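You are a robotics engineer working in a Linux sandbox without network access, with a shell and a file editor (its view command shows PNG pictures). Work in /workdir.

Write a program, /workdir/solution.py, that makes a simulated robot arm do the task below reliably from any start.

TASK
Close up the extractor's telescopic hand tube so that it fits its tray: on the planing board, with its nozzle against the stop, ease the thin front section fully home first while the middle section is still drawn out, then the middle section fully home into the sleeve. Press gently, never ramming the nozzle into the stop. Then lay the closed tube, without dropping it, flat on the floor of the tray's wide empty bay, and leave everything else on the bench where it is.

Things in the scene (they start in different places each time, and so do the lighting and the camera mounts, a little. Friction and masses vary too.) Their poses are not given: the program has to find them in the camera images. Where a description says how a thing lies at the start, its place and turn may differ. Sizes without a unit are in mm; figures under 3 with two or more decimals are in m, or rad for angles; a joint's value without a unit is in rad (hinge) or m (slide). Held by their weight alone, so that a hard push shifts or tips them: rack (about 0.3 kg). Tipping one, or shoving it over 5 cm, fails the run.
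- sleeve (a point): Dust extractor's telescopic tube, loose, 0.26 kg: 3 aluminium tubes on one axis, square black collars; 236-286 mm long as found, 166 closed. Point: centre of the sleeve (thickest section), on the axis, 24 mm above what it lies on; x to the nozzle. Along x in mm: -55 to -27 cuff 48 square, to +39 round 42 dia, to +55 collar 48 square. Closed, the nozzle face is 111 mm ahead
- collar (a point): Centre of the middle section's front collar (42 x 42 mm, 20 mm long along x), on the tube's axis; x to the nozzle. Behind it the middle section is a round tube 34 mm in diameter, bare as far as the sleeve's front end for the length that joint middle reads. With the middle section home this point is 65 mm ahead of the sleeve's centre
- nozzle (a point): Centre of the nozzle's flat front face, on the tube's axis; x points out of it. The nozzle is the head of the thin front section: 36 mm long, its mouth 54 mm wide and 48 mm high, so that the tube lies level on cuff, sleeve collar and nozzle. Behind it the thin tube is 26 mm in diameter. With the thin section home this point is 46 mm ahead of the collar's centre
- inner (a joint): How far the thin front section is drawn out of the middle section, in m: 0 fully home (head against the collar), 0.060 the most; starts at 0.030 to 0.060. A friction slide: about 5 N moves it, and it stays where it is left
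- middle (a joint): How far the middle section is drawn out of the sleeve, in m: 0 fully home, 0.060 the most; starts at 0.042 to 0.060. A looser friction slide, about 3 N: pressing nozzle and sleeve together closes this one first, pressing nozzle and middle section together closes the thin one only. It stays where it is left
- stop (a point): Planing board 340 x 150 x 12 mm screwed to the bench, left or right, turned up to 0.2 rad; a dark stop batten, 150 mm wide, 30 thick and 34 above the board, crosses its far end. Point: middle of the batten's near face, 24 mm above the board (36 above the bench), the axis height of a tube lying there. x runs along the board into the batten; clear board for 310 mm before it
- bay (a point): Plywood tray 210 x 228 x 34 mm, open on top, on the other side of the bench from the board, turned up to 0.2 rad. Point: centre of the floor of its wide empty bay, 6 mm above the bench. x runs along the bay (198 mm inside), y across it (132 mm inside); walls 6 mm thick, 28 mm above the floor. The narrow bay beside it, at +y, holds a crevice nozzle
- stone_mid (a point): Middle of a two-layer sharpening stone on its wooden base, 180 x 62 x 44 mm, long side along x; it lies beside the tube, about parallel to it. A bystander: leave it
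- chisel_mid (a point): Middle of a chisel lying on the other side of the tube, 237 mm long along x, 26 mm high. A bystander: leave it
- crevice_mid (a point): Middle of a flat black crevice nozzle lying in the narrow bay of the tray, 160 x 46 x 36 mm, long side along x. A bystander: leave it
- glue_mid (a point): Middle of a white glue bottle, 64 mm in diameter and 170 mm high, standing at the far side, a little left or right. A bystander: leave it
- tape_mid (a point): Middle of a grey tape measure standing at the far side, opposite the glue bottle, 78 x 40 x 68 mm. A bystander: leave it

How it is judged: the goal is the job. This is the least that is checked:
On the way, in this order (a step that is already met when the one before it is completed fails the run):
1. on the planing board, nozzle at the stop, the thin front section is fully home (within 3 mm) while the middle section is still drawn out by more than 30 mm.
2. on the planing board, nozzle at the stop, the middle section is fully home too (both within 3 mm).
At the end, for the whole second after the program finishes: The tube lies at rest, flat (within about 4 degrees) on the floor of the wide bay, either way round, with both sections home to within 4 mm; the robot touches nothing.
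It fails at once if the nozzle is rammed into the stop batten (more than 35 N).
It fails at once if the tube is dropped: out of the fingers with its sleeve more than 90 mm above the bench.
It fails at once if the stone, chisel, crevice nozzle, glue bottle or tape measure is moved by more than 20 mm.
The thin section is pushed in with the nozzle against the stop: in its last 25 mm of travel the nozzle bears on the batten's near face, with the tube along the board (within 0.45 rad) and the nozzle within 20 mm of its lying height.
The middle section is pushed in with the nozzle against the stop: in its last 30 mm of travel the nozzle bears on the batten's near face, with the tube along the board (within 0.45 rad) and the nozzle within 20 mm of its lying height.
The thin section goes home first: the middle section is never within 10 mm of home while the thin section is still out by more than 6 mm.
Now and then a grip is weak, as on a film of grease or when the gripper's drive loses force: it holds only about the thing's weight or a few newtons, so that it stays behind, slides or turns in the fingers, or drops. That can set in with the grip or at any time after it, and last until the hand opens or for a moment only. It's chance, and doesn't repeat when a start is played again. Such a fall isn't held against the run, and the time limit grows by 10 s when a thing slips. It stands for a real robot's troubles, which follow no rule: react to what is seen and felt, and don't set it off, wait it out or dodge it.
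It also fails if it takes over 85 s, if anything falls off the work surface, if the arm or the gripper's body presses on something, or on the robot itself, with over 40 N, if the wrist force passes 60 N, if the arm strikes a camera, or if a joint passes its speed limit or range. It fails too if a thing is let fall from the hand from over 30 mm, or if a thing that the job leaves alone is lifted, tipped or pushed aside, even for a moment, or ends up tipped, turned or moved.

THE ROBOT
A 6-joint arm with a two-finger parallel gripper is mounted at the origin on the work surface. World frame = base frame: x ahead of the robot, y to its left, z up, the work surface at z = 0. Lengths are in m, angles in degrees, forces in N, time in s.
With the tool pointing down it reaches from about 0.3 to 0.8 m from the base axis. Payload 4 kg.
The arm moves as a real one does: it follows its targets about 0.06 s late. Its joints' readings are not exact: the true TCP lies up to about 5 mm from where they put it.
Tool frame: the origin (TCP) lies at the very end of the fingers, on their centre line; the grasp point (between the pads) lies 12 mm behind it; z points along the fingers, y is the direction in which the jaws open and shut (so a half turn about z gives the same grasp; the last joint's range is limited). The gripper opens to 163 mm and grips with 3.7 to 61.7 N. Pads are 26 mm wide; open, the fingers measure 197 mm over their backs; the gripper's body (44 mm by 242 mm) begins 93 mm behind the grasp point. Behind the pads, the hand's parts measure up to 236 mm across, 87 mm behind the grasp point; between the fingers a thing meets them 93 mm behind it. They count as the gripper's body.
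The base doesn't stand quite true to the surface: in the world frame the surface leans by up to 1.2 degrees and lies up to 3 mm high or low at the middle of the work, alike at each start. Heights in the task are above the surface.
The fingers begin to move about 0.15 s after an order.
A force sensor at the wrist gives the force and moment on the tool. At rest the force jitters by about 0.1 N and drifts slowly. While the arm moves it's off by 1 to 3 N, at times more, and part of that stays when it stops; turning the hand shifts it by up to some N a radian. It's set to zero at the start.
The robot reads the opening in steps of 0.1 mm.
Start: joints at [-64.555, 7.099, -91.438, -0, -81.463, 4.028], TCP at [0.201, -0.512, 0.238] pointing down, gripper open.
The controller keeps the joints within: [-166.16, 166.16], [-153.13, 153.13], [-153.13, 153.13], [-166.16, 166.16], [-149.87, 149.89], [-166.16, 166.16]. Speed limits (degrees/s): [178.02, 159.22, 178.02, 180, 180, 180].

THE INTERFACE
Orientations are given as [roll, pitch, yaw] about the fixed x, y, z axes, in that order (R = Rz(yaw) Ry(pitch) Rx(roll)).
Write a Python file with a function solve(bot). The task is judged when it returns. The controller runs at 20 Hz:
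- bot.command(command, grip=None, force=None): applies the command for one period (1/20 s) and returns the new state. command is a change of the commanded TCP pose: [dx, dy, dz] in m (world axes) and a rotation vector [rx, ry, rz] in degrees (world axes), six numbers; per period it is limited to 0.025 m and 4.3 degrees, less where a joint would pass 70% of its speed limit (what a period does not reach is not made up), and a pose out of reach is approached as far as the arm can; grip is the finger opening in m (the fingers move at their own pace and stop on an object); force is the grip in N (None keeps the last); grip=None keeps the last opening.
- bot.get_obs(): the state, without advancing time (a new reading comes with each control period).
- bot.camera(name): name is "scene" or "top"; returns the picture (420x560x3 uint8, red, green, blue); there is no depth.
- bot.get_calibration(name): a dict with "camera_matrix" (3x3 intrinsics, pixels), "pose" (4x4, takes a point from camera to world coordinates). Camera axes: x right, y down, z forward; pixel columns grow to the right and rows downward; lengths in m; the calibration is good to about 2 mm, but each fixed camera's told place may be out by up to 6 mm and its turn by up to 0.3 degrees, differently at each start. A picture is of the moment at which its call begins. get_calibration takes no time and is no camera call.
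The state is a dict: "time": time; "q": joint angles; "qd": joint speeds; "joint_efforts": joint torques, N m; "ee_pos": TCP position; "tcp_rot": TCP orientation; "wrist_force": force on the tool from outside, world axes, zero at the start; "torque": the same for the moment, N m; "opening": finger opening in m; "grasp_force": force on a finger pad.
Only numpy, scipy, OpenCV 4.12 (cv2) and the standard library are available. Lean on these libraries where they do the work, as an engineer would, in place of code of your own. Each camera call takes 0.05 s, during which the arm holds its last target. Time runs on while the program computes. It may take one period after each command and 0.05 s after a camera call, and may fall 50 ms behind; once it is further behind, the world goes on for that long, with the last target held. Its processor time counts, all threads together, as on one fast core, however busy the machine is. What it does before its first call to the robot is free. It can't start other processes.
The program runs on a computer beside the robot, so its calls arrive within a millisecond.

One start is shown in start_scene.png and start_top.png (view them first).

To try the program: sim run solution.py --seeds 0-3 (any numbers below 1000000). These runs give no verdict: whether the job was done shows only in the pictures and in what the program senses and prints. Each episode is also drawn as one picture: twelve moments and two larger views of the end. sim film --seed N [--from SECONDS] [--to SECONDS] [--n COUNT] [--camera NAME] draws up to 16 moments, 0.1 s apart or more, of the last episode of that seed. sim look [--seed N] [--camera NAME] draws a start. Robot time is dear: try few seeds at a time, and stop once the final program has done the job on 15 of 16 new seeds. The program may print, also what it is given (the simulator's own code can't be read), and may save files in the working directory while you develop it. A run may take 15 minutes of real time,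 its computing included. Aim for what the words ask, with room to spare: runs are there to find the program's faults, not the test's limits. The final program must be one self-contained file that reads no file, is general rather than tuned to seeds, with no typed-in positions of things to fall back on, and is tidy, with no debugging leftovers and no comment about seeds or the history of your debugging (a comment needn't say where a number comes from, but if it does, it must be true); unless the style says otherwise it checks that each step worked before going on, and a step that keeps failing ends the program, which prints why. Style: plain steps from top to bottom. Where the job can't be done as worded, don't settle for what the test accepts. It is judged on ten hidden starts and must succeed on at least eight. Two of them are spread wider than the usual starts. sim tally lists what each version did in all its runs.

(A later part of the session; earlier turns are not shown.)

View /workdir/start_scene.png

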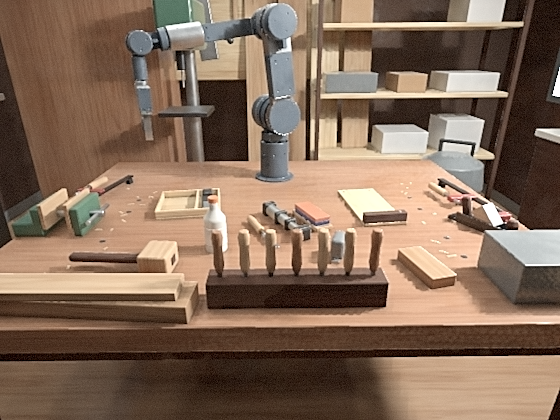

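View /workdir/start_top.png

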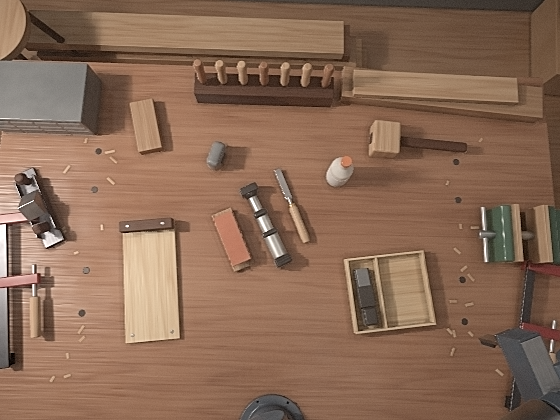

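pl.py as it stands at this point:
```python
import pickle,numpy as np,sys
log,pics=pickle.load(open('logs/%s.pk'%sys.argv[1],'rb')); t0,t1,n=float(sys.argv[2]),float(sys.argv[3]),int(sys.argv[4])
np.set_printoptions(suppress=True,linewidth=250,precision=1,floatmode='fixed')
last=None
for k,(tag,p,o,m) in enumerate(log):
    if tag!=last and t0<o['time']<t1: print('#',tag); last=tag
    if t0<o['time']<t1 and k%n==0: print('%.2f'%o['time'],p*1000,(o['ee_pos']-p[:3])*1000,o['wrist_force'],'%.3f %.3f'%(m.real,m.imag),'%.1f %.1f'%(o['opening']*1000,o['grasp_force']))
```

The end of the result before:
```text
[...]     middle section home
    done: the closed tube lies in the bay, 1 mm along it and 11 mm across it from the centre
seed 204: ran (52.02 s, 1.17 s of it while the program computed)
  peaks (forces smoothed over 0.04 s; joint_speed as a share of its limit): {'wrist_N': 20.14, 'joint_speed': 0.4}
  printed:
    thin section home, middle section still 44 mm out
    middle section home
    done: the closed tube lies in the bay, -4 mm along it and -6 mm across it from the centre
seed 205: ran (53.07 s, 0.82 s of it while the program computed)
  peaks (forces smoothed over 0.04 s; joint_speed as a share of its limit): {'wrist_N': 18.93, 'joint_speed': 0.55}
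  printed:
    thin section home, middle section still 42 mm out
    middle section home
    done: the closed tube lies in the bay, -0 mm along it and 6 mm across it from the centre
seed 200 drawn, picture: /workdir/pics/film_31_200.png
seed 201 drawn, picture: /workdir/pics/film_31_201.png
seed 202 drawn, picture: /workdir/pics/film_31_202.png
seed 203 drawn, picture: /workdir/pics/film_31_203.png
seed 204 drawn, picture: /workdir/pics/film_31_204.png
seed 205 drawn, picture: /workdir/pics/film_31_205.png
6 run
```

```bash
cd /workdir; sim run solution.py --seeds 206-215
```

```text
seed 206: ran (53.86 s, 1.01 s of it while the program computed)
  peaks (forces smoothed over 0.04 s; joint_speed as a share of its limit): {'wrist_N': 16.85, 'joint_speed': 0.48}
  printed:
    thin section home, middle section still 41 mm out
    middle section home
    done: the closed tube lies in the bay, -6 mm along it and 1 mm across it from the centre
seed 207: ran (54.03 s, 1.13 s of it while the program computed)
  peaks (forces smoothed over 0.04 s; joint_speed as a share of its limit): {'wrist_N': 18.23, 'joint_speed': 0.4}
  printed:
    thin section home, middle section still 48 mm out
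    middle section home
    done: the closed tube lies in the bay, 5 mm along it and -1 mm across it from the centre
seed 208: ran (55.32 s, 1.37 s of it while the program computed)
  peaks (forces smoothed over 0.04 s; joint_speed as a share of its limit): {'wrist_N': 19.32, 'joint_speed': 0.61}
  printed:
    thin section home, middle section still 53 mm out
    middle section home
    done: the closed tube lies in the bay, 4 mm along it and 2 mm across it from the centre
seed 209: ran (68.2 s, 0.9 s of it while the program computed)
  peaks (forces smoothed over 0.04 s; joint_speed as a share of its limit): {'wrist_N': 19.88, 'joint_speed': 0.4}
  printed:
    thin section home, middle section still 52 mm out
    middle section home
    done: the closed tube lies in the bay, -1 mm along it and -10 mm across it from the centre
seed 210: ran (68.04 s, 0.84 s of it while the program computed)
  peaks (forces smoothed over 0.04 s; joint_speed as a share of its limit): {'wrist_N': 17.77, 'joint_speed': 0.4}
  printed:
    thin section home, middle section still 50 mm out
    middle section home
    done: the closed tube lies in the bay, -3 mm along it and -11 mm across it from the centre
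seed 211: ran (53.78 s, 1.23 s of it while the program computed)
  peaks (forces smoothed over 0.04 s; joint_speed as a share of its limit): {'wrist_N': 18.62, 'joint_speed': 0.4}
  printed:
    thin section home, middle section still 58 mm out
    middle section home
    done: the closed tube lies in the bay, -8 mm along it and -4 mm across it from the centre
seed 212: ran (52.19 s, 0.99 s of it while the program computed)
  peaks (forces smoothed over 0.04 s; joint_speed as a share of its limit): {'wrist_N': 18.99, 'joint_speed': 0.4}
  printed:
    thin section home, middle section still 42 mm out
    middle section home
    done: the closed tube lies in the bay, 0 mm along it and -2 mm across it from the centre
seed 213: ran (53.21 s, 1.06 s of it while the program computed)
  peaks (forces smoothed over 0.04 s; joint_speed as a share of its limit): {'wrist_N': 18.29, 'joint_speed': 0.41}
  printed:
    thin section home, middle section still 54 mm out
    middle section home
    done: the closed tube lies in the bay, 2 mm along it and 8 mm across it from the centre
seed 214: ran (53.3 s, 0.8 s of it while the program computed)
  peaks (forces smoothed over 0.04 s; joint_speed as a share of its limit): {'wrist_N': 18.4, 'joint_speed': 0.4}
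  printed:
    thin section home, middle section still 51 mm out
    middle section home
    done: the closed tube lies in the bay, -2 mm along it and -2 mm across it from the centre
seed 215: ran (52.82 s, 0.82 s of it while the program computed)
  peaks (forces smoothed over 0.04 s; joint_speed as a share of its limit): {'wrist_N': 17.99, 'joint_speed': 0.51}
  printed:
    thin section home, middle section still 41 mm out
    middle section home
    done: the closed tube lies in the bay, -2 mm along it and -0 mm across it from the centre
seed 206 drawn, picture: /workdir/pics/film_41_206.png
seed 207 drawn, picture: /workdir/pics/film_41_207.png
seed 208 drawn, picture: /workdir/pics/film_41_208.png
seed 209 drawn, picture: /workdir/pics/film_41_209.png
seed 210 drawn, picture: /workdir/pics/film_41_210.png
seed 211 drawn, picture: /workdir/pics/film_41_211.png
seed 212 drawn, picture: /workdir/pics/film_41_212.png
seed 213 drawn, picture: /workdir/pics/film_41_213.png
seed 214 drawn, picture: /workdir/pics/film_41_214.png
seed 215 drawn, picture: /workdir/pics/film_41_215.png
10 run
```

```bash
cd /workdir; sim film --seed 209 --from 25 --to 55 --n 16 --camera top; sim film --seed 210 --from 8 --to 55 --n 16 --camera top
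python3 - <<'E'
import cv2,glob,subprocess,numpy as np
A=[];D=[]
for s in range(200,216):
    f=subprocess.run(f"sim look --seed {s} --camera top",shell=True,capture_output=True,text=True).stdout.split()[-1]
    a=cv2.resize(cv2.imread(f),(600,450)); e=cv2.imread(glob.glob(f'pics/film_*_{s}.png')[0])[675:1125,:600]
    A.append(e[110:390,60:540]); g=lambda x:cv2.cvtColor(x,cv2.COLOR_BGR2GRAY)[110:390,60:540]
    D.append(np.dstack([g(a),g(a),g(e)]))
for n,L in(('p',A),('p2',D)): cv2.imwrite(n+'.png',np.vstack([np.hstack(L[i:i+4]) for i in range(0,16,4)]))
E
```

View /workdir/p.png

View /workdir/p2.png

```text
picture: /workdir/pics/part_3_209.png
picture: /workdir/pics/part_4_210.png
```

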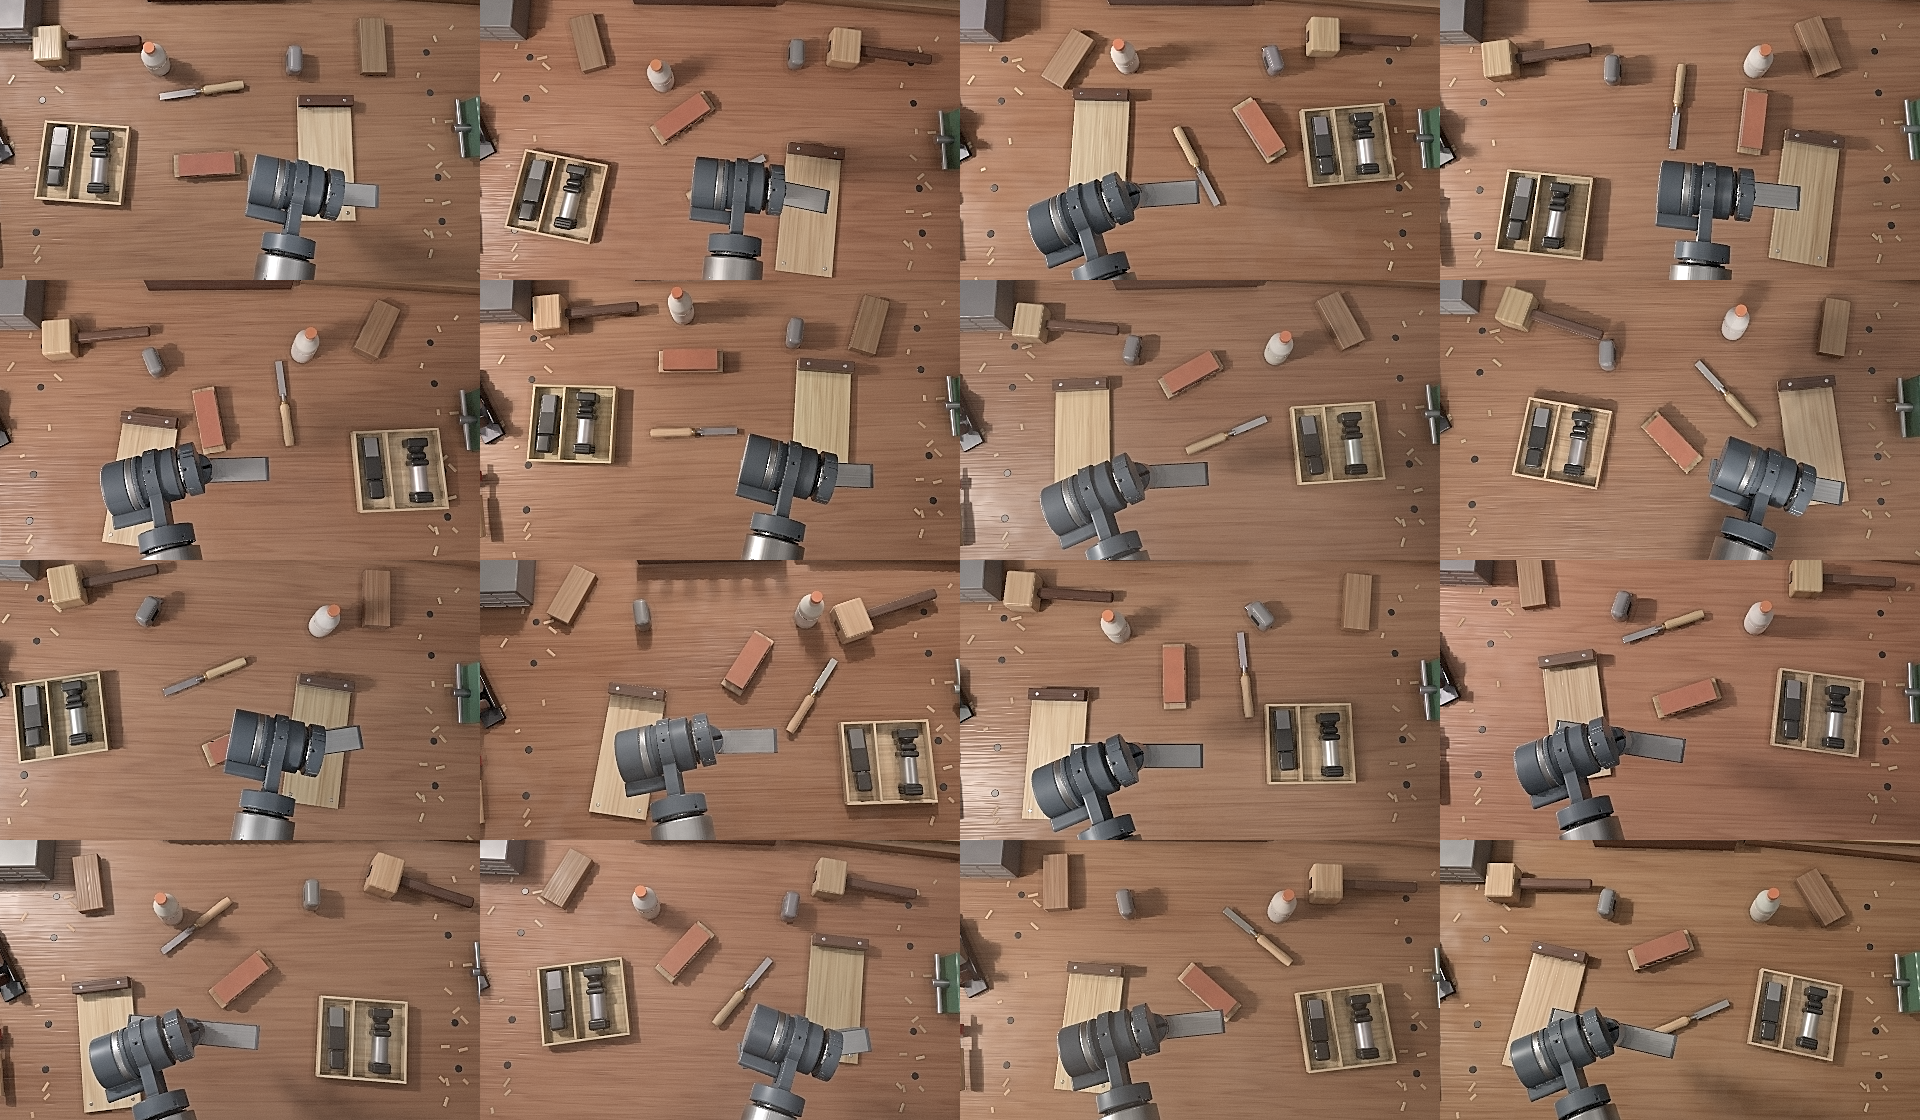

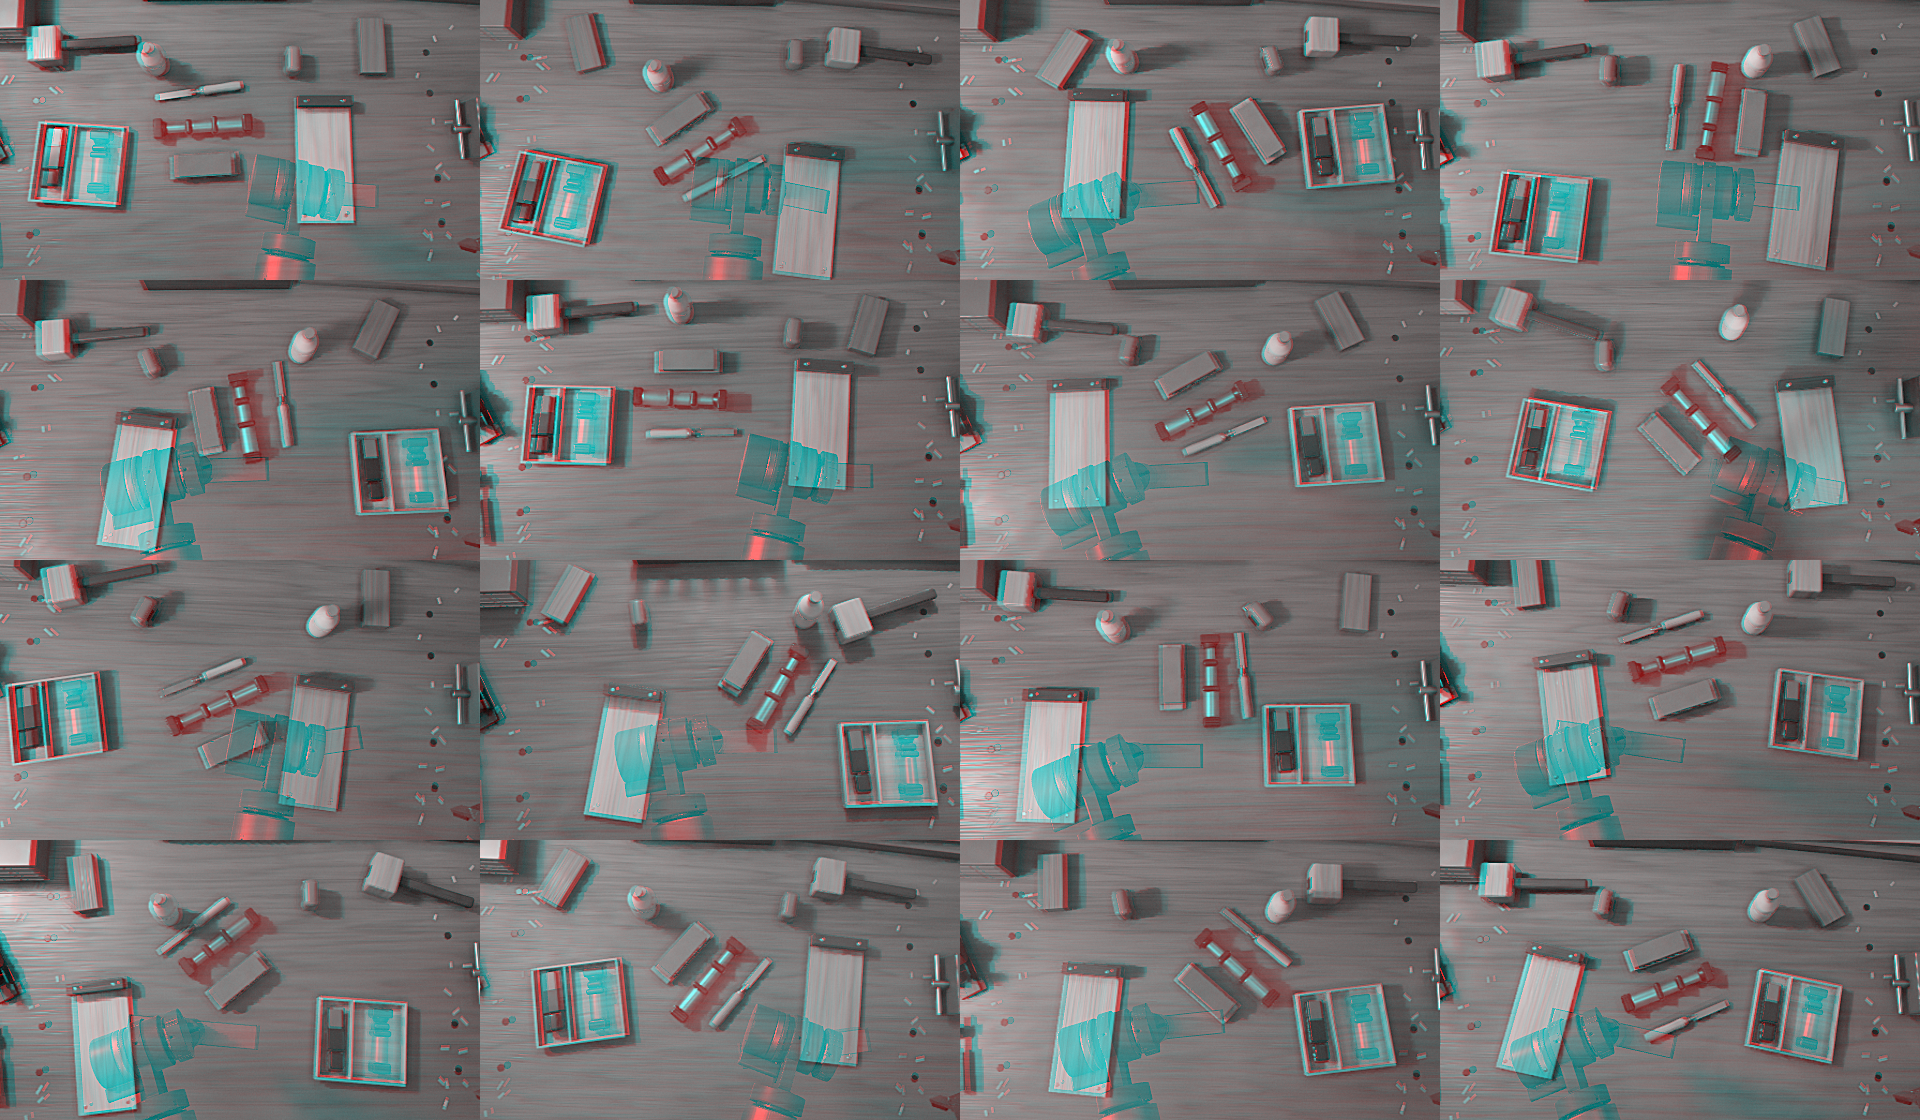

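View /workdir/pics/part_3_209.png

View /workdir/pics/part_4_210.png

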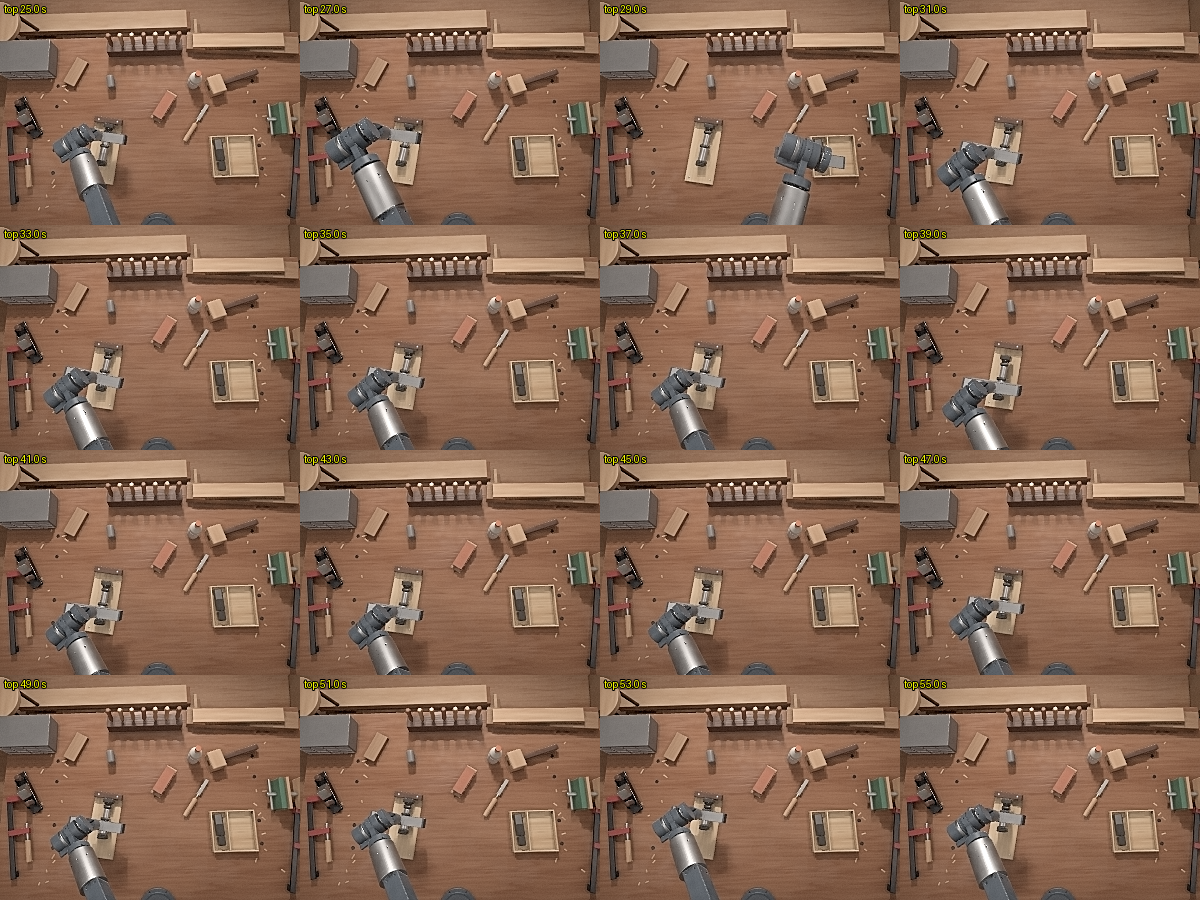

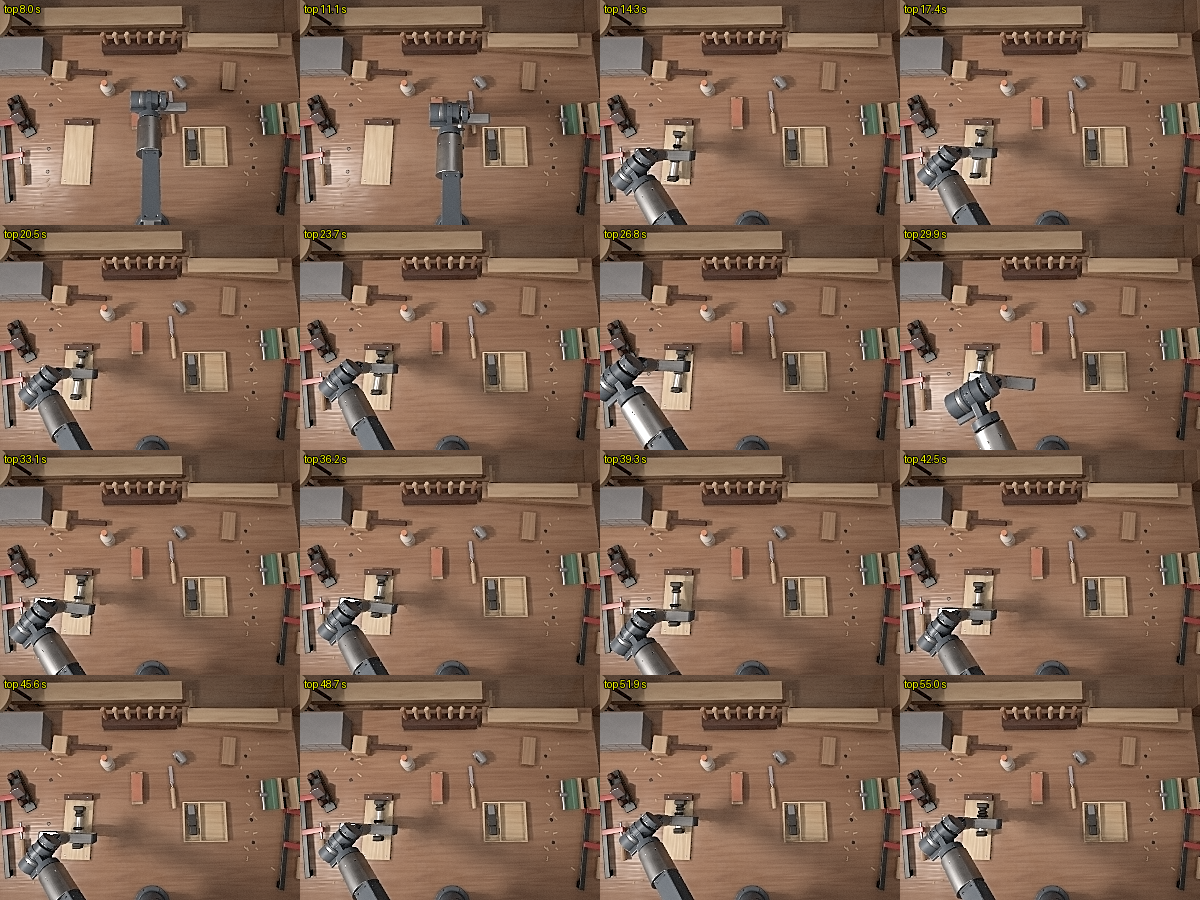

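```bash
cd /workdir; (cat solution.py wrap.txt; echo "
def close_middle_section(job): raise Failure('cut short; along board: %s'%job.lies_along_board())") > dev.py; sim run dev.py --seeds 209-210 | tee o.txt; python3 tv2.py $(grep -o '[0-9]*\.pk' o.txt | sed 's/.pk//')
```

View /workdir/p2.png

```text
seed 209: ran (30.08 s, 0.78 s of it while the program computed)
  peaks (forces smoothed over 0.04 s; joint_speed as a share of its limit): {'wrist_N': 18.71, 'joint_speed': 0.4}
  printed:
    0.8 find_tube ([509.1, -100.5, -563.5, 51.9, 34.1], 'nose@stop', [196.8, -427.7], 'mid@bay', [166.1, 331.9], [-158.7, 10.0])
    9.2 shut_on [33.7, 577.4, -143.9, 9.9]
    20.1 set_down [431.6, 266.1, 26.0]
    21.4 shut_on [33.6, 431.4, 266.0, 27.8]
    25.6 press_home [2.4]
    28.8 find_tube ([388.9, 271.5, -225.7, 52.3, 2.1], 'nose@stop', [3.2, -12.8], 'mid@bay', [53.3, 713.7], [-158.7, 10.0])
    thin section home, middle section still 52 mm out
    stopped: cut short; along board: False
    /workdir/logs/330707457.pk
seed 210: ran (30.35 s, 0.9 s of it while the program computed)
  peaks (forces smoothed over 0.04 s; joint_speed as a share of its limit): {'wrist_N': 16.53, 'joint_speed': 0.4}
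  printed:
    0.9 find_tube ([521.3, -46.8, -8.2, 49.4, 28.0], 'nose@stop', [191.0, -407.6], 'mid@bay', [132.4, 293.3], [-51.3, -10.0])
    9.5 shut_on [34.0, 600.7, -47.6, 9.9]
    20.5 set_down [420.1, 374.1, 26.7]
    21.8 shut_on [34.0, 420.5, 374.6, 27.4]
    25.8 press_home [-3.0]
    29.1 find_tube ([376.5, 376.1, -145.3, 50.5, 0.5], 'nose@stop', [-2.1, -16.0], 'mid@bay', [-16.9, 710.9], [-51.3, -10.0])
    thin section home, middle section still 51 mm out
    stopped: cut short; along board: False
    /workdir/logs/332477938.pk
seed 209 drawn, picture: /workdir/pics/film_43_209.png
seed 210 drawn, picture: /workdir/pics/film_43_210.png
2 run
330707457 0 [ 509.1 -100.5 -563.5   51.9   34.1] 0.83 [ 196.8 -427.7  166.1  331.9]
330707457 1 [ 388.9  271.5 -225.7   52.3    2.1] 0.78 [  3.2 -12.8  53.3 713.7]
332477938 0 [521.3 -46.8  -8.2  49.4  28. ] 0.84 [ 191.  -407.6  132.4  293.3]
332477938 1 [ 376.5  376.1 -145.3   50.5    0.5] 0.75 [ -2.1 -16.  -16.9 710.9]
```

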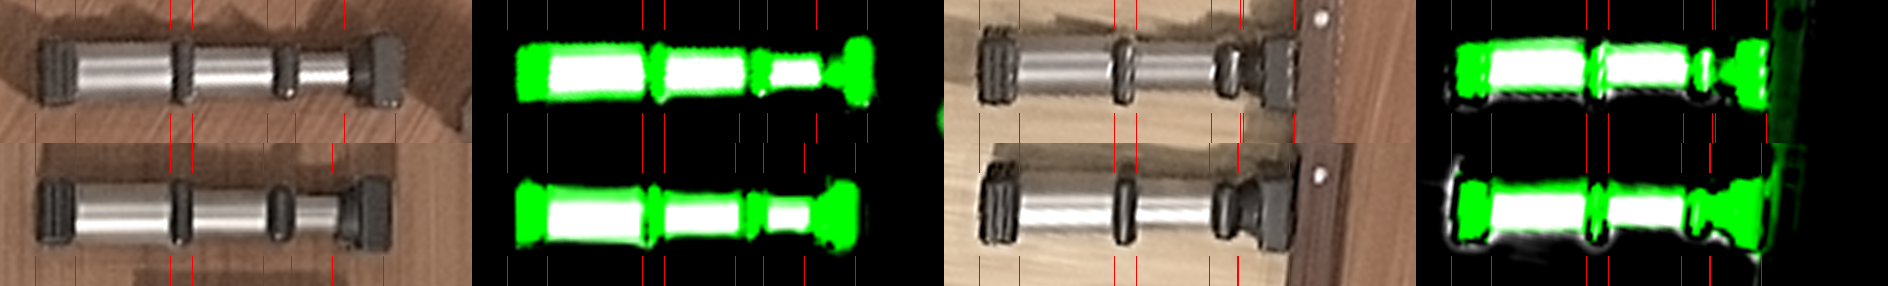

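```bash
cd /workdir; python3 pl.py 332477938 8.8 27.5 6 | grep -v '#'; sim film --seed 210 --from 19 --to 28 --n 8 --camera top
```

```text
9.01 [601.0 -47.4  10.0  -8.2] [-0.2 -0.1 -0.1] [-0.7  0.1  0.1] 0.006 0.015 74.0 0.0
9.31 [601.0 -47.4  10.0  -8.2] [-0.3 -0.1 -0.1] [-0.7  6.9 -1.5] 0.014 -0.004 34.1 39.3
9.61 [601.0 -47.4  13.0  -8.2] [-0.4 -0.1 -2.4] [ 0.3  0.7 -2.8] 0.094 0.011 34.0 38.7
9.91 [601.0 -47.4  40.0  -8.2] [-0.8 -0.1 -0.5] [ 0.2  0.6 -3.1] -0.008 -0.103 34.0 38.8
10.21 [601.0 -47.4  66.8  -8.2] [ 0.5 -0.1  0.9] [-1.1  0.9 -1.6] -0.004 -0.096 34.0 38.8
10.51 [601.0 -47.4  68.0  -8.2] [ 1.0 -0.2  1.9] [-0.7  0.4 -2.8] -0.000 -0.099 34.0 38.8
10.81 [595.8 -47.8  68.0  -8.8] [ 0.9  0.3 -0.5] [-0.6  0.4 -2.1] 0.003 -0.093 34.0 38.8
11.11 [561.7 -49.5  68.0 -13.1] [ 0.6  0.9 -0.3] [ 0.4 -2.3 -3.1] 0.004 -0.108 34.0 38.8
11.41 [503.5 -45.7  68.0 -20.6] [-0.2 -1.7  0.0] [-0.8  0.5 -1.3] 0.004 -0.105 34.0 38.8
11.71 [446.2 -28.7  68.0 -28.5] [-0.3 -2.6  0.2] [-0.7 -0.2 -3.2] -0.003 -0.096 34.0 38.8
12.01 [397.9   6.3  68.0 -36.0] [ 0.9 -3.0  0.4] [-2.0 -1.3 -0.7] -0.004 -0.097 34.0 38.8
12.31 [367.1  57.3  68.0 -42.0] [ 0.9 -3.0  0.7] [-1.8 -0.1 -1.9] -0.006 -0.087 34.0 38.8
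12.61 [353.7 115.6  68.0 -46.0] [-1.9 -3.9 -0.4] [ 0.5  0.5 -1.5] -0.001 -0.082 34.0 38.8
12.91 [352.4 175.5  68.0 -48.5] [-2.4 -4.6 -0.4] [-1.3  0.5 -2.3] -0.001 -0.093 34.0 38.8
13.21 [358.9 235.1  68.0 -50.1] [-2.3 -4.9 -0.4] [ 0.1  0.3 -2.5] -0.002 -0.094 34.0 38.8
13.51 [370.6 293.9  68.0 -50.9] [-1.6 -4.8 -0.3] [-1.9 -0.4 -3.5] -0.004 -0.098 34.0 38.8
13.81 [385.1 348.8  68.0 -51.3] [-0.4 -3.6 -0.4] [ 1.0  0.3 -4.1] -0.008 -0.094 34.0 38.8
14.11 [393.1 375.6  68.0 -51.3] [ 0.1 -1.6 -0.0] [-0.0  0.8 -2.5] 0.003 -0.096 34.0 38.8
14.41 [393.3 376.1  68.0 -51.3] [ 0.1 -0.6  0.1] [-0.7  0.2 -3.0] -0.005 -0.095 34.0 38.8
14.71 [393.3 376.1  66.0 -51.3] [0.1 0.0 1.3] [-1.1  0.0 -3.0] -0.007 -0.099 34.0 38.8
15.01 [393.3 376.1  61.5 -51.3] [0.4 0.4 0.9] [-0.7  0.1 -2.8] -0.009 -0.093 34.0 38.8
15.31 [393.3 376.1  57.0 -51.3] [0.1 0.0 0.5] [-0.5  0.4 -2.9] -0.002 -0.091 34.0 38.8
15.61 [393.3 376.1  52.5 -51.3] [ 0.0 -0.1  0.4] [-0.4  0.4 -2.5] -0.006 -0.094 34.0 38.8
15.91 [393.3 376.1  48.0 -51.3] [ 0.0 -0.1  0.4] [-1.2  0.4 -2.6] -0.001 -0.091 34.0 38.8
16.21 [393.3 376.1  43.5 -51.3] [ 0.0 -0.1  0.3] [-0.7  0.1 -2.9] -0.002 -0.092 34.0 38.8
16.51 [393.3 376.1  39.0 -51.3] [ 0.0 -0.1  0.3] [-0.9 -0.3 -3.1] -0.006 -0.092 34.0 38.8
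16.81 [393.3 376.1  34.5 -51.3] [ 0.0 -0.1  0.4] [-1.1 -0.3 -2.4] -0.004 -0.092 34.0 38.8
17.11 [396.0 375.9  32.2 -51.3] [-3.1 -0.6 -1.7] [-1.2  0.3 -2.8] -0.008 -0.088 34.0 38.8
17.41 [401.4 375.7  32.2 -51.3] [-0.3  0.6  0.1] [-1.0  0.4 -3.1] -0.002 -0.074 34.0 38.8
17.71 [406.8 375.4  32.2 -51.3] [-0.1 -0.0  0.2] [-0.7  0.2 -3.0] -0.005 -0.090 34.0 38.8
18.01 [412.2 375.1  32.2 -51.3] [-0.0 -0.1  0.3] [-0.9 -0.2 -2.6] -0.009 -0.094 34.0 38.8
18.31 [417.6 374.8  32.2 -51.3] [-0.0 -0.1  0.3] [-0.3  0.1 -2.1] -0.002 -0.094 34.0 38.8
18.61 [423.0 374.6  32.2 -51.3] [-0.1 -0.1  0.3] [-0.3 -0.2 -2.6] -0.006 -0.094 34.0 38.8
18.91 [424.6 374.5  32.2 -51.3] [ 0.9 -0.5  0.0] [-5.4  1.3 -2.0] 0.038 0.318 34.0 38.6
19.21 [420.6 374.7  32.2 -51.3] [ 1.5 -0.9  0.3] [-1.0  0.7 -2.6] 0.104 0.319 34.0 38.8
19.51 [420.6 374.7  30.1 -51.3] [0.7 0.3 2.1] [-0.0  0.2 -2.9] -0.006 -0.091 34.0 38.8
19.81 [420.6 374.7  28.0 -51.3] [0.3 0.2 0.7] [-0.7  0.4 -2.5] -0.001 -0.084 34.0 38.8
20.11 [420.6 374.7  25.9 -51.3] [0.1 0.0 0.5] [-0.3  0.2 -1.9] 0.015 -0.048 34.0 38.8
20.41 [420.6 374.7  28.2 -51.3] [-0.2 -0.3 -2.0] [-0.3  0.2 -1.6] -0.069 -0.019 34.0 38.8
20.71 [420.6 374.7  28.2 -51.3] [-0.3 -0.4 -0.4] [-0.6  0.5  0.5] 0.001 0.020 46.1 0.0
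21.01 [420.6 374.7  28.2 -51.3] [-0.4 -0.4 -0.1] [-0.4  0.2  0.3] 0.008 0.017 60.0 0.0
21.31 [420.6 374.7  26.7 -51.3] [-0.4 -0.4  1.4] [-0.5  0.2  0.3] 0.008 0.019 60.0 0.0
21.61 [420.6 374.7  26.7 -51.3] [-0.1 -0.1  0.8] [-0.9  0.2  0.3] 0.007 0.019 38.7 0.0
21.91 [421.8 374.6  26.9 -51.3] [-0.9  0.3  0.5] [-3.4 -1.8  7.6] -0.021 0.196 34.0 38.7
22.21 [425.4 374.4  27.3 -51.3] [-1.7  2.1  0.1] [-2.9  1.1  2.4] -0.402 0.464 34.0 38.8
22.51 [429.0 374.2  27.5 -51.3] [-1.0  0.4 -0.1] [-6.7  3.1  2.1] 0.122 0.486 33.9 38.4
22.81 [432.5 374.1  27.6 -51.3] [-1.1  0.2 -0.2] [-6.8  2.1  1.2] 0.393 1.258 33.9 38.4
23.11 [436.1 373.9  27.6 -51.3] [-1.2  0.1 -0.3] [-6.5  2.2  1.4] 0.296 1.239 33.9 38.5
23.41 [439.7 373.7  27.7 -51.3] [-1.3 -0.0 -0.4] [-6.2  1.7  0.7] 0.223 1.220 34.0 38.5
23.71 [443.3 373.5  27.7 -51.3] [-1.4 -0.1 -0.4] [-6.6  0.8  0.7] 0.147 1.214 34.0 38.5
24.01 [446.9 373.3  27.7 -51.3] [-1.4 -0.2 -0.5] [-6.7  0.6  0.5] 0.056 1.207 34.0 38.6
24.31 [450.5 373.1  27.8 -51.3] [-1.5 -0.4 -0.6] [-7.1  0.2  1.0] -0.047 1.210 34.0 38.6
24.61 [454.1 373.0  27.8 -51.3] [-1.6 -0.5 -0.6] [-6.6  0.3  1.0] -0.143 1.210 34.0 38.7
24.91 [457.7 372.8  27.8 -51.3] [-1.7 -0.6 -0.7] [-7.6 -0.3  0.6] -0.246 1.213 34.0 38.7
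25.21 [458.9 372.7  27.8 -51.3] [-2.7 -0.9 -0.8] [-16.1   1.1   6.2] 0.005 2.657 34.0 38.6
25.51 [456.9 372.8  28.1 -51.3] [-0.7 -1.0 -1.0] [-13.6   1.4   0.9] 0.063 3.136 34.0 38.5
25.81 [453.9 373.0  28.1 -51.3] [ 1.7 -1.4 -0.5] [-1.0  0.1 -2.1] 0.267 1.359 34.0 38.7
26.11 [453.9 373.0  28.1 -51.3] [ 0.8 -0.0  0.7] [-0.8 -0.1  0.2] -0.029 -0.027 59.5 0.0
26.41 [453.9 373.0  30.6 -51.3] [ 0.2 -0.0 -1.1] [-0.5  1.0 -1.4] 0.001 0.014 62.0 0.0
26.71 [453.9 373.0  98.1 -51.3] [-2.6 -2.6 -5.8] [-2.0 -0.9 -0.5] 0.003 0.006 62.0 0.0
27.01 [453.9 373.0 192.1 -51.3] [0.9 0.7 2.9] [-0.2  1.2  1.8] 0.006 0.007 62.0 0.0
27.31 [451.2 348.1 200.0 -51.3] [-2.0  3.6 -2.4] [-0.8  1.7 -0.7] -0.029 0.026 62.0 0.0
picture: /workdir/pics/part_5_210.png
```

```bash
cd /workdir; python3 - <<'E'
import subprocess,cv2,numpy as np
L=[]
for t in (16,19.5,21.3,22.2,24.8,25.8,26.3,28.5):
    f=subprocess.run(f"sim film --seed 210 --from {t} --to {t+.1} --n 1 --camera top",shell=True,capture_output=True,text=True).stdout.split()[-1]
    im=cv2.imread(f); h,w=im.shape[:2]
    if w>h*1.5: im=im[:,:h*4//3]
    im=cv2.resize(im,(2400,1800),interpolation=cv2.INTER_CUBIC); L.append(im[900:1550,420:870])
print(h,w); cv2.imwrite('p.png',np.vstack([np.hstack(L[:4]),np.hstack(L[4:])]))
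E
```

View /workdir/p.png

```text
450 1200
```

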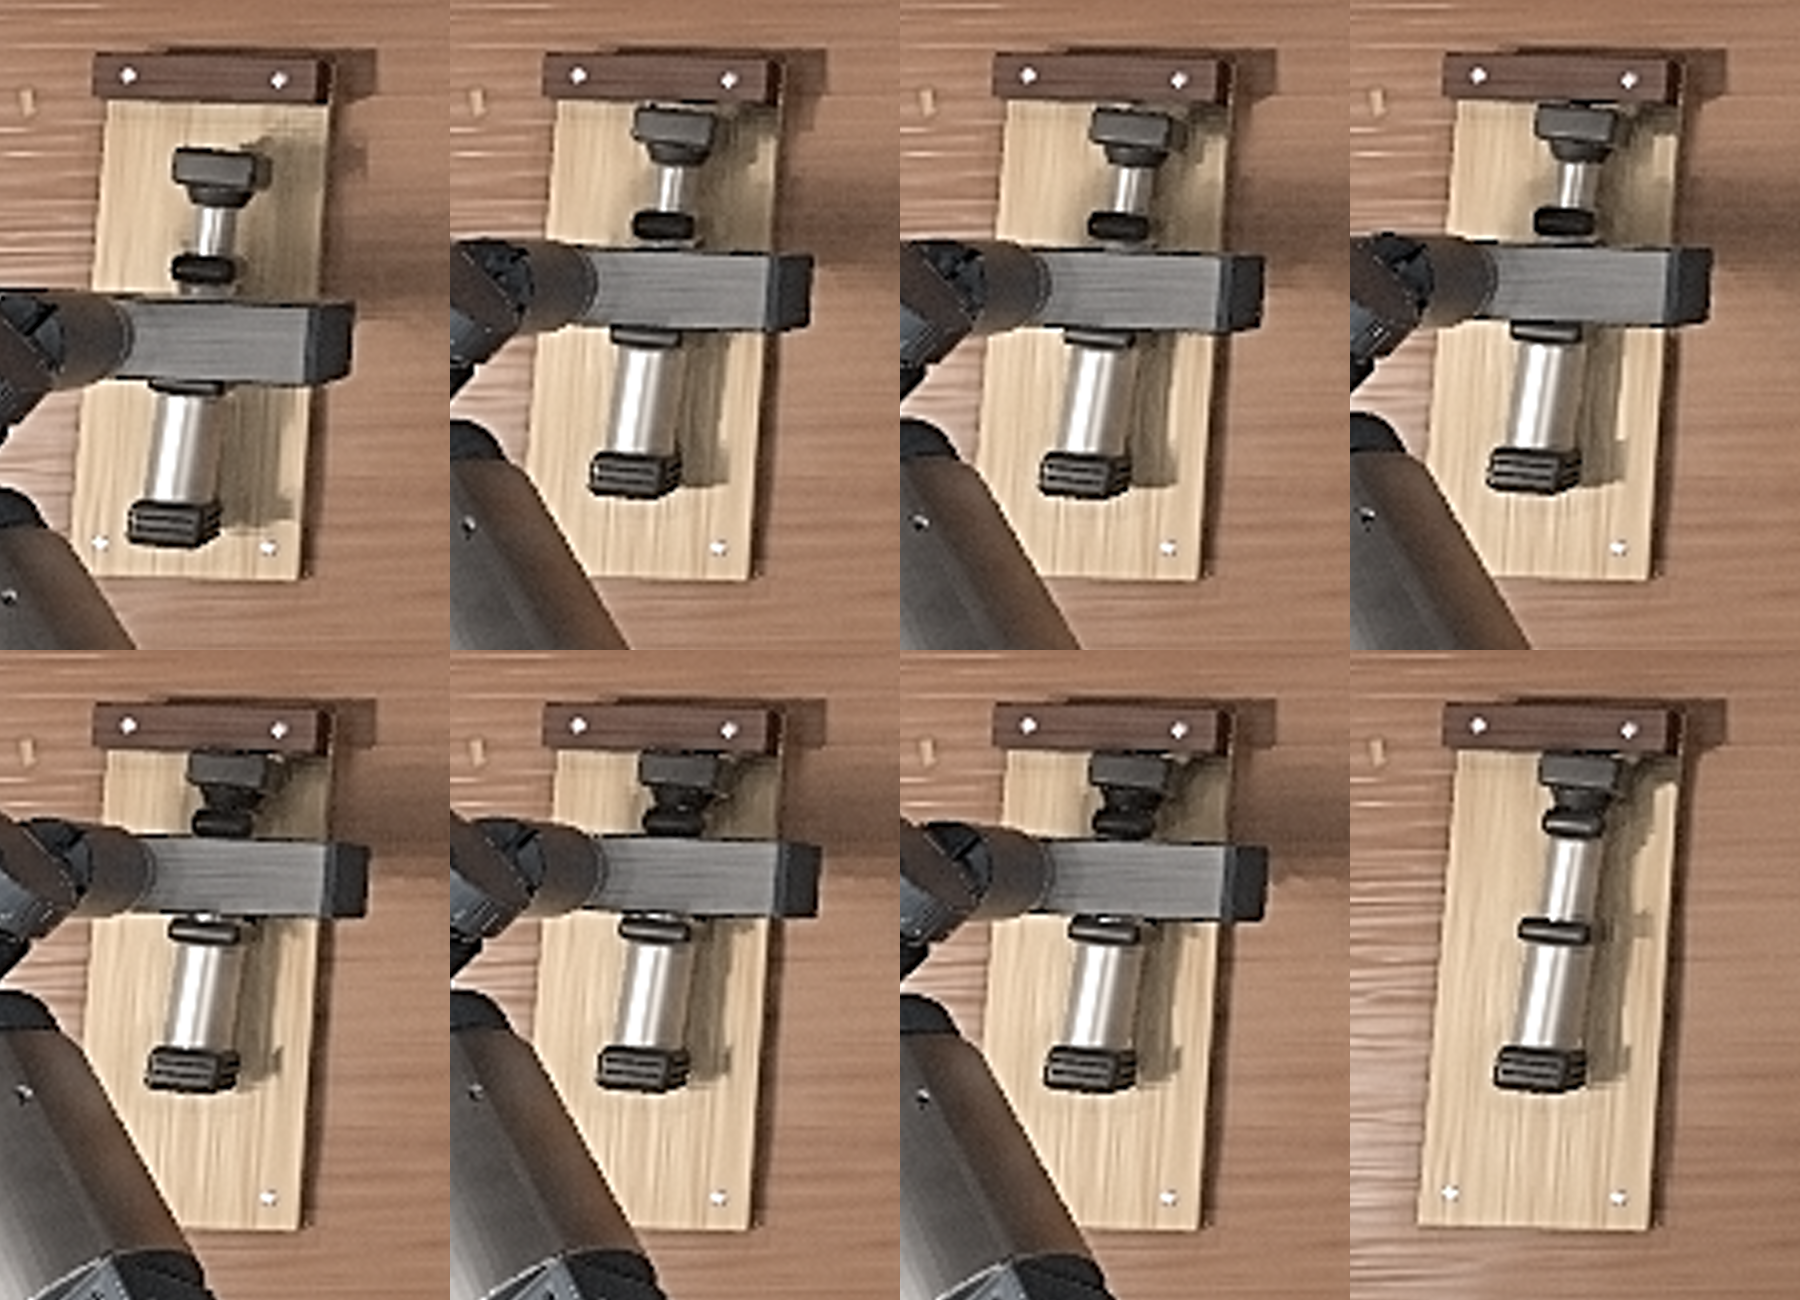

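```bash
cd /workdir; sim tally; grep -nE "open\(|seed|pickle|import " solution.py; wc -l solution.py
```

```text
version 1, cap.py: 4 runs, on seeds 0-3; peak wrist force 0 N, highest fall 0 mm, largest shift of a thing to be left alone 0 mm
version 2, cap.py: 8 runs, on seeds 4-11; peak wrist force 0 N, highest fall 0 mm, largest shift of a thing to be left alone 0 mm
version 3, exp.py: 1 runs, on seeds 0; peak wrist force 32 N, highest fall 0 mm, largest shift of a thing to be left alone 0 mm
version 4, dev.py: 3 runs, on seeds 1-3; peak wrist force 27 N, highest fall 6 mm, largest shift of a thing to be left alone 0 mm
version 5, dev.py: 4 runs, on seeds 1-2,6,10; peak wrist force 20 N, highest fall 0 mm, largest shift of a thing to be left alone 0 mm
version 6, devf.py: 3 runs, on seeds 4,7-8; peak wrist force 18 N, highest fall 33 mm, largest shift of a thing to be left alone 29 mm
version 7, devf.py: 1 runs, on seeds 11; peak wrist force 16 N, highest fall 0 mm, largest shift of a thing to be left alone 0 mm
version 8, devf.py: 1 runs, on seeds 5; peak wrist force 19 N, highest fall 0 mm, largest shift of a thing to be left alone 0 mm
version 9, solution.py as it stands: 16 runs, on seeds 200-215; peak wrist force 20 N, highest fall 0 mm, largest shift of a thing to be left alone 0 mm
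version 10, dev.py: 2 runs, on seeds 209-210; peak wrist force 19 N, highest fall 0 mm, largest shift of a thing to be left alone 0 mm
9:from collections import deque, namedtuple
10:from itertools import product
12:import cv2
13:import numpy as np
14:from scipy.optimize import least_squares
866 solution.py
```

```bash
cd /workdir; python3 - <<'E'
import pickle,cv2,numpy as np
R=[]
for n,(r,c) in (('209998301',(150,140)),('38224068',(170,190)),('858159313',(150,210))):
    _,p=pickle.load(open(f'logs/{n}.pk','rb'))
    R.append(np.hstack([cv2.resize(p[k][1][r:r+150,c:c+150],None,fx=3,fy=3,interpolation=cv2.INTER_CUBIC) for k in (0,3,6,9)]))
cv2.imwrite('p.png',np.vstack(R)[...,::-1])
E
```

View /workdir/p.png

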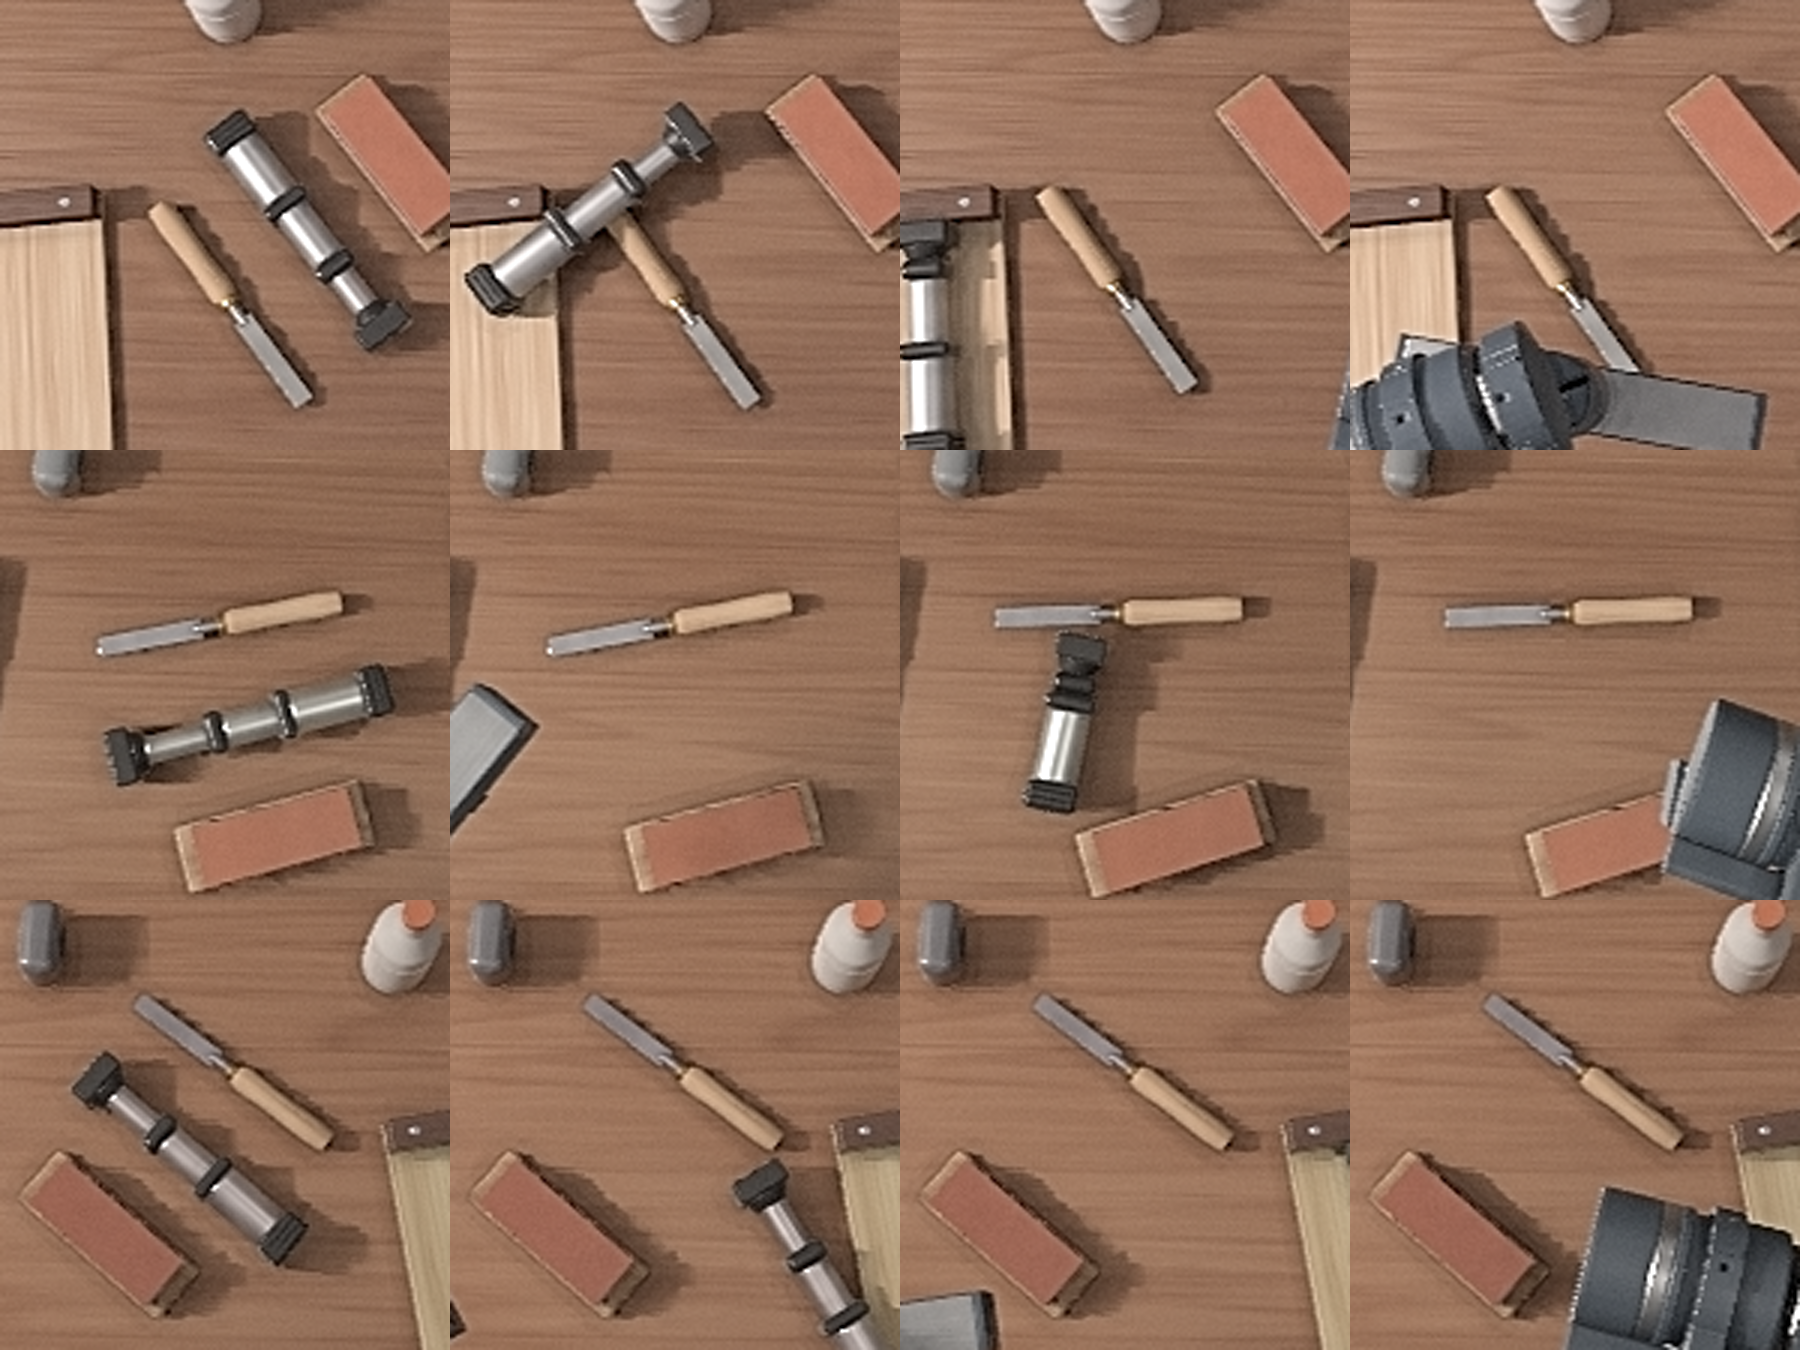

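```bash
cd /workdir; cat solution.py wrap.txt inj.txt > devf.py; echo '[[["close_thin_section","carry","follow"],30,"drop"]]' > fault.json; sim run devf.py --seeds 7 | cut -c1-130; sim tally | tail -1
```

```text
seed 7: ran (70.51 s, 1.41 s of it while the program computed)
  peaks (forces smoothed over 0.04 s; joint_speed as a share of its limit): {'wrist_N': 22.57, 'joint_speed': 0.59}
  printed:
    1.1 find_tube ([613.4, 171.7, -2439.9, 56.0, 35.6], 'nose@stop', [-132.4, -337.8], 'mid@bay', [111.3, 498.3], [115.8, -130.0])
    10.1 shut_on [33.5, 549.8, 118.0, 9.9]
    12.7 INJECT drop
    close_thin_section: the tube slipped on the way
    16.6 find_tube ([515.5, 333.3, -806.2, 55.5, 36.2], 'nose@stop', [80.3, -215.4], 'mid@bay', [34.0, 649.0], [115.8, -130.0])
    25.9 shut_on [33.4, 572.0, 273.1, 27.6]
    33.5 set_down [394.3, 373.3, 22.7]
    34.7 shut_on [33.4, 393.9, 372.9, 24.6]
    42.1 press_home [4.3]
    45.5 find_tube ([388.0, 373.5, 106.4, 55.2, 2.6], 'nose@stop', [4.7, -0.9], 'mid@bay', [-92.2, 696.4], [115.8, -130.0])
    thin section home, middle section still 55 mm out
    50.1 shut_on [41.4, 397.9, 374.2, 24.9]
    55.9 press_home [4.7]
    middle section home
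    66.1 set_down [403.2, -324.1, 15.0]
    69.2 find_tube ([390.5, -326.2, -145.0, 0.0, 0.0], 'nose@stop', [-135.3, -723.2], 'mid@bay', [1.7, -4.1], [115.8, -130.0])
    done: the closed tube lies in the bay, 2 mm along it and -4 mm across it from the centre
    /workdir/logs/591627584.pk
seed 7 drawn, picture: /workdir/pics/film_44_7.png
1 run
version 11, devf.py: 1 runs, on seeds 7; peak wrist force 23 N, highest fall 16 mm, largest shift of a thing to be left alone 2 mm
```

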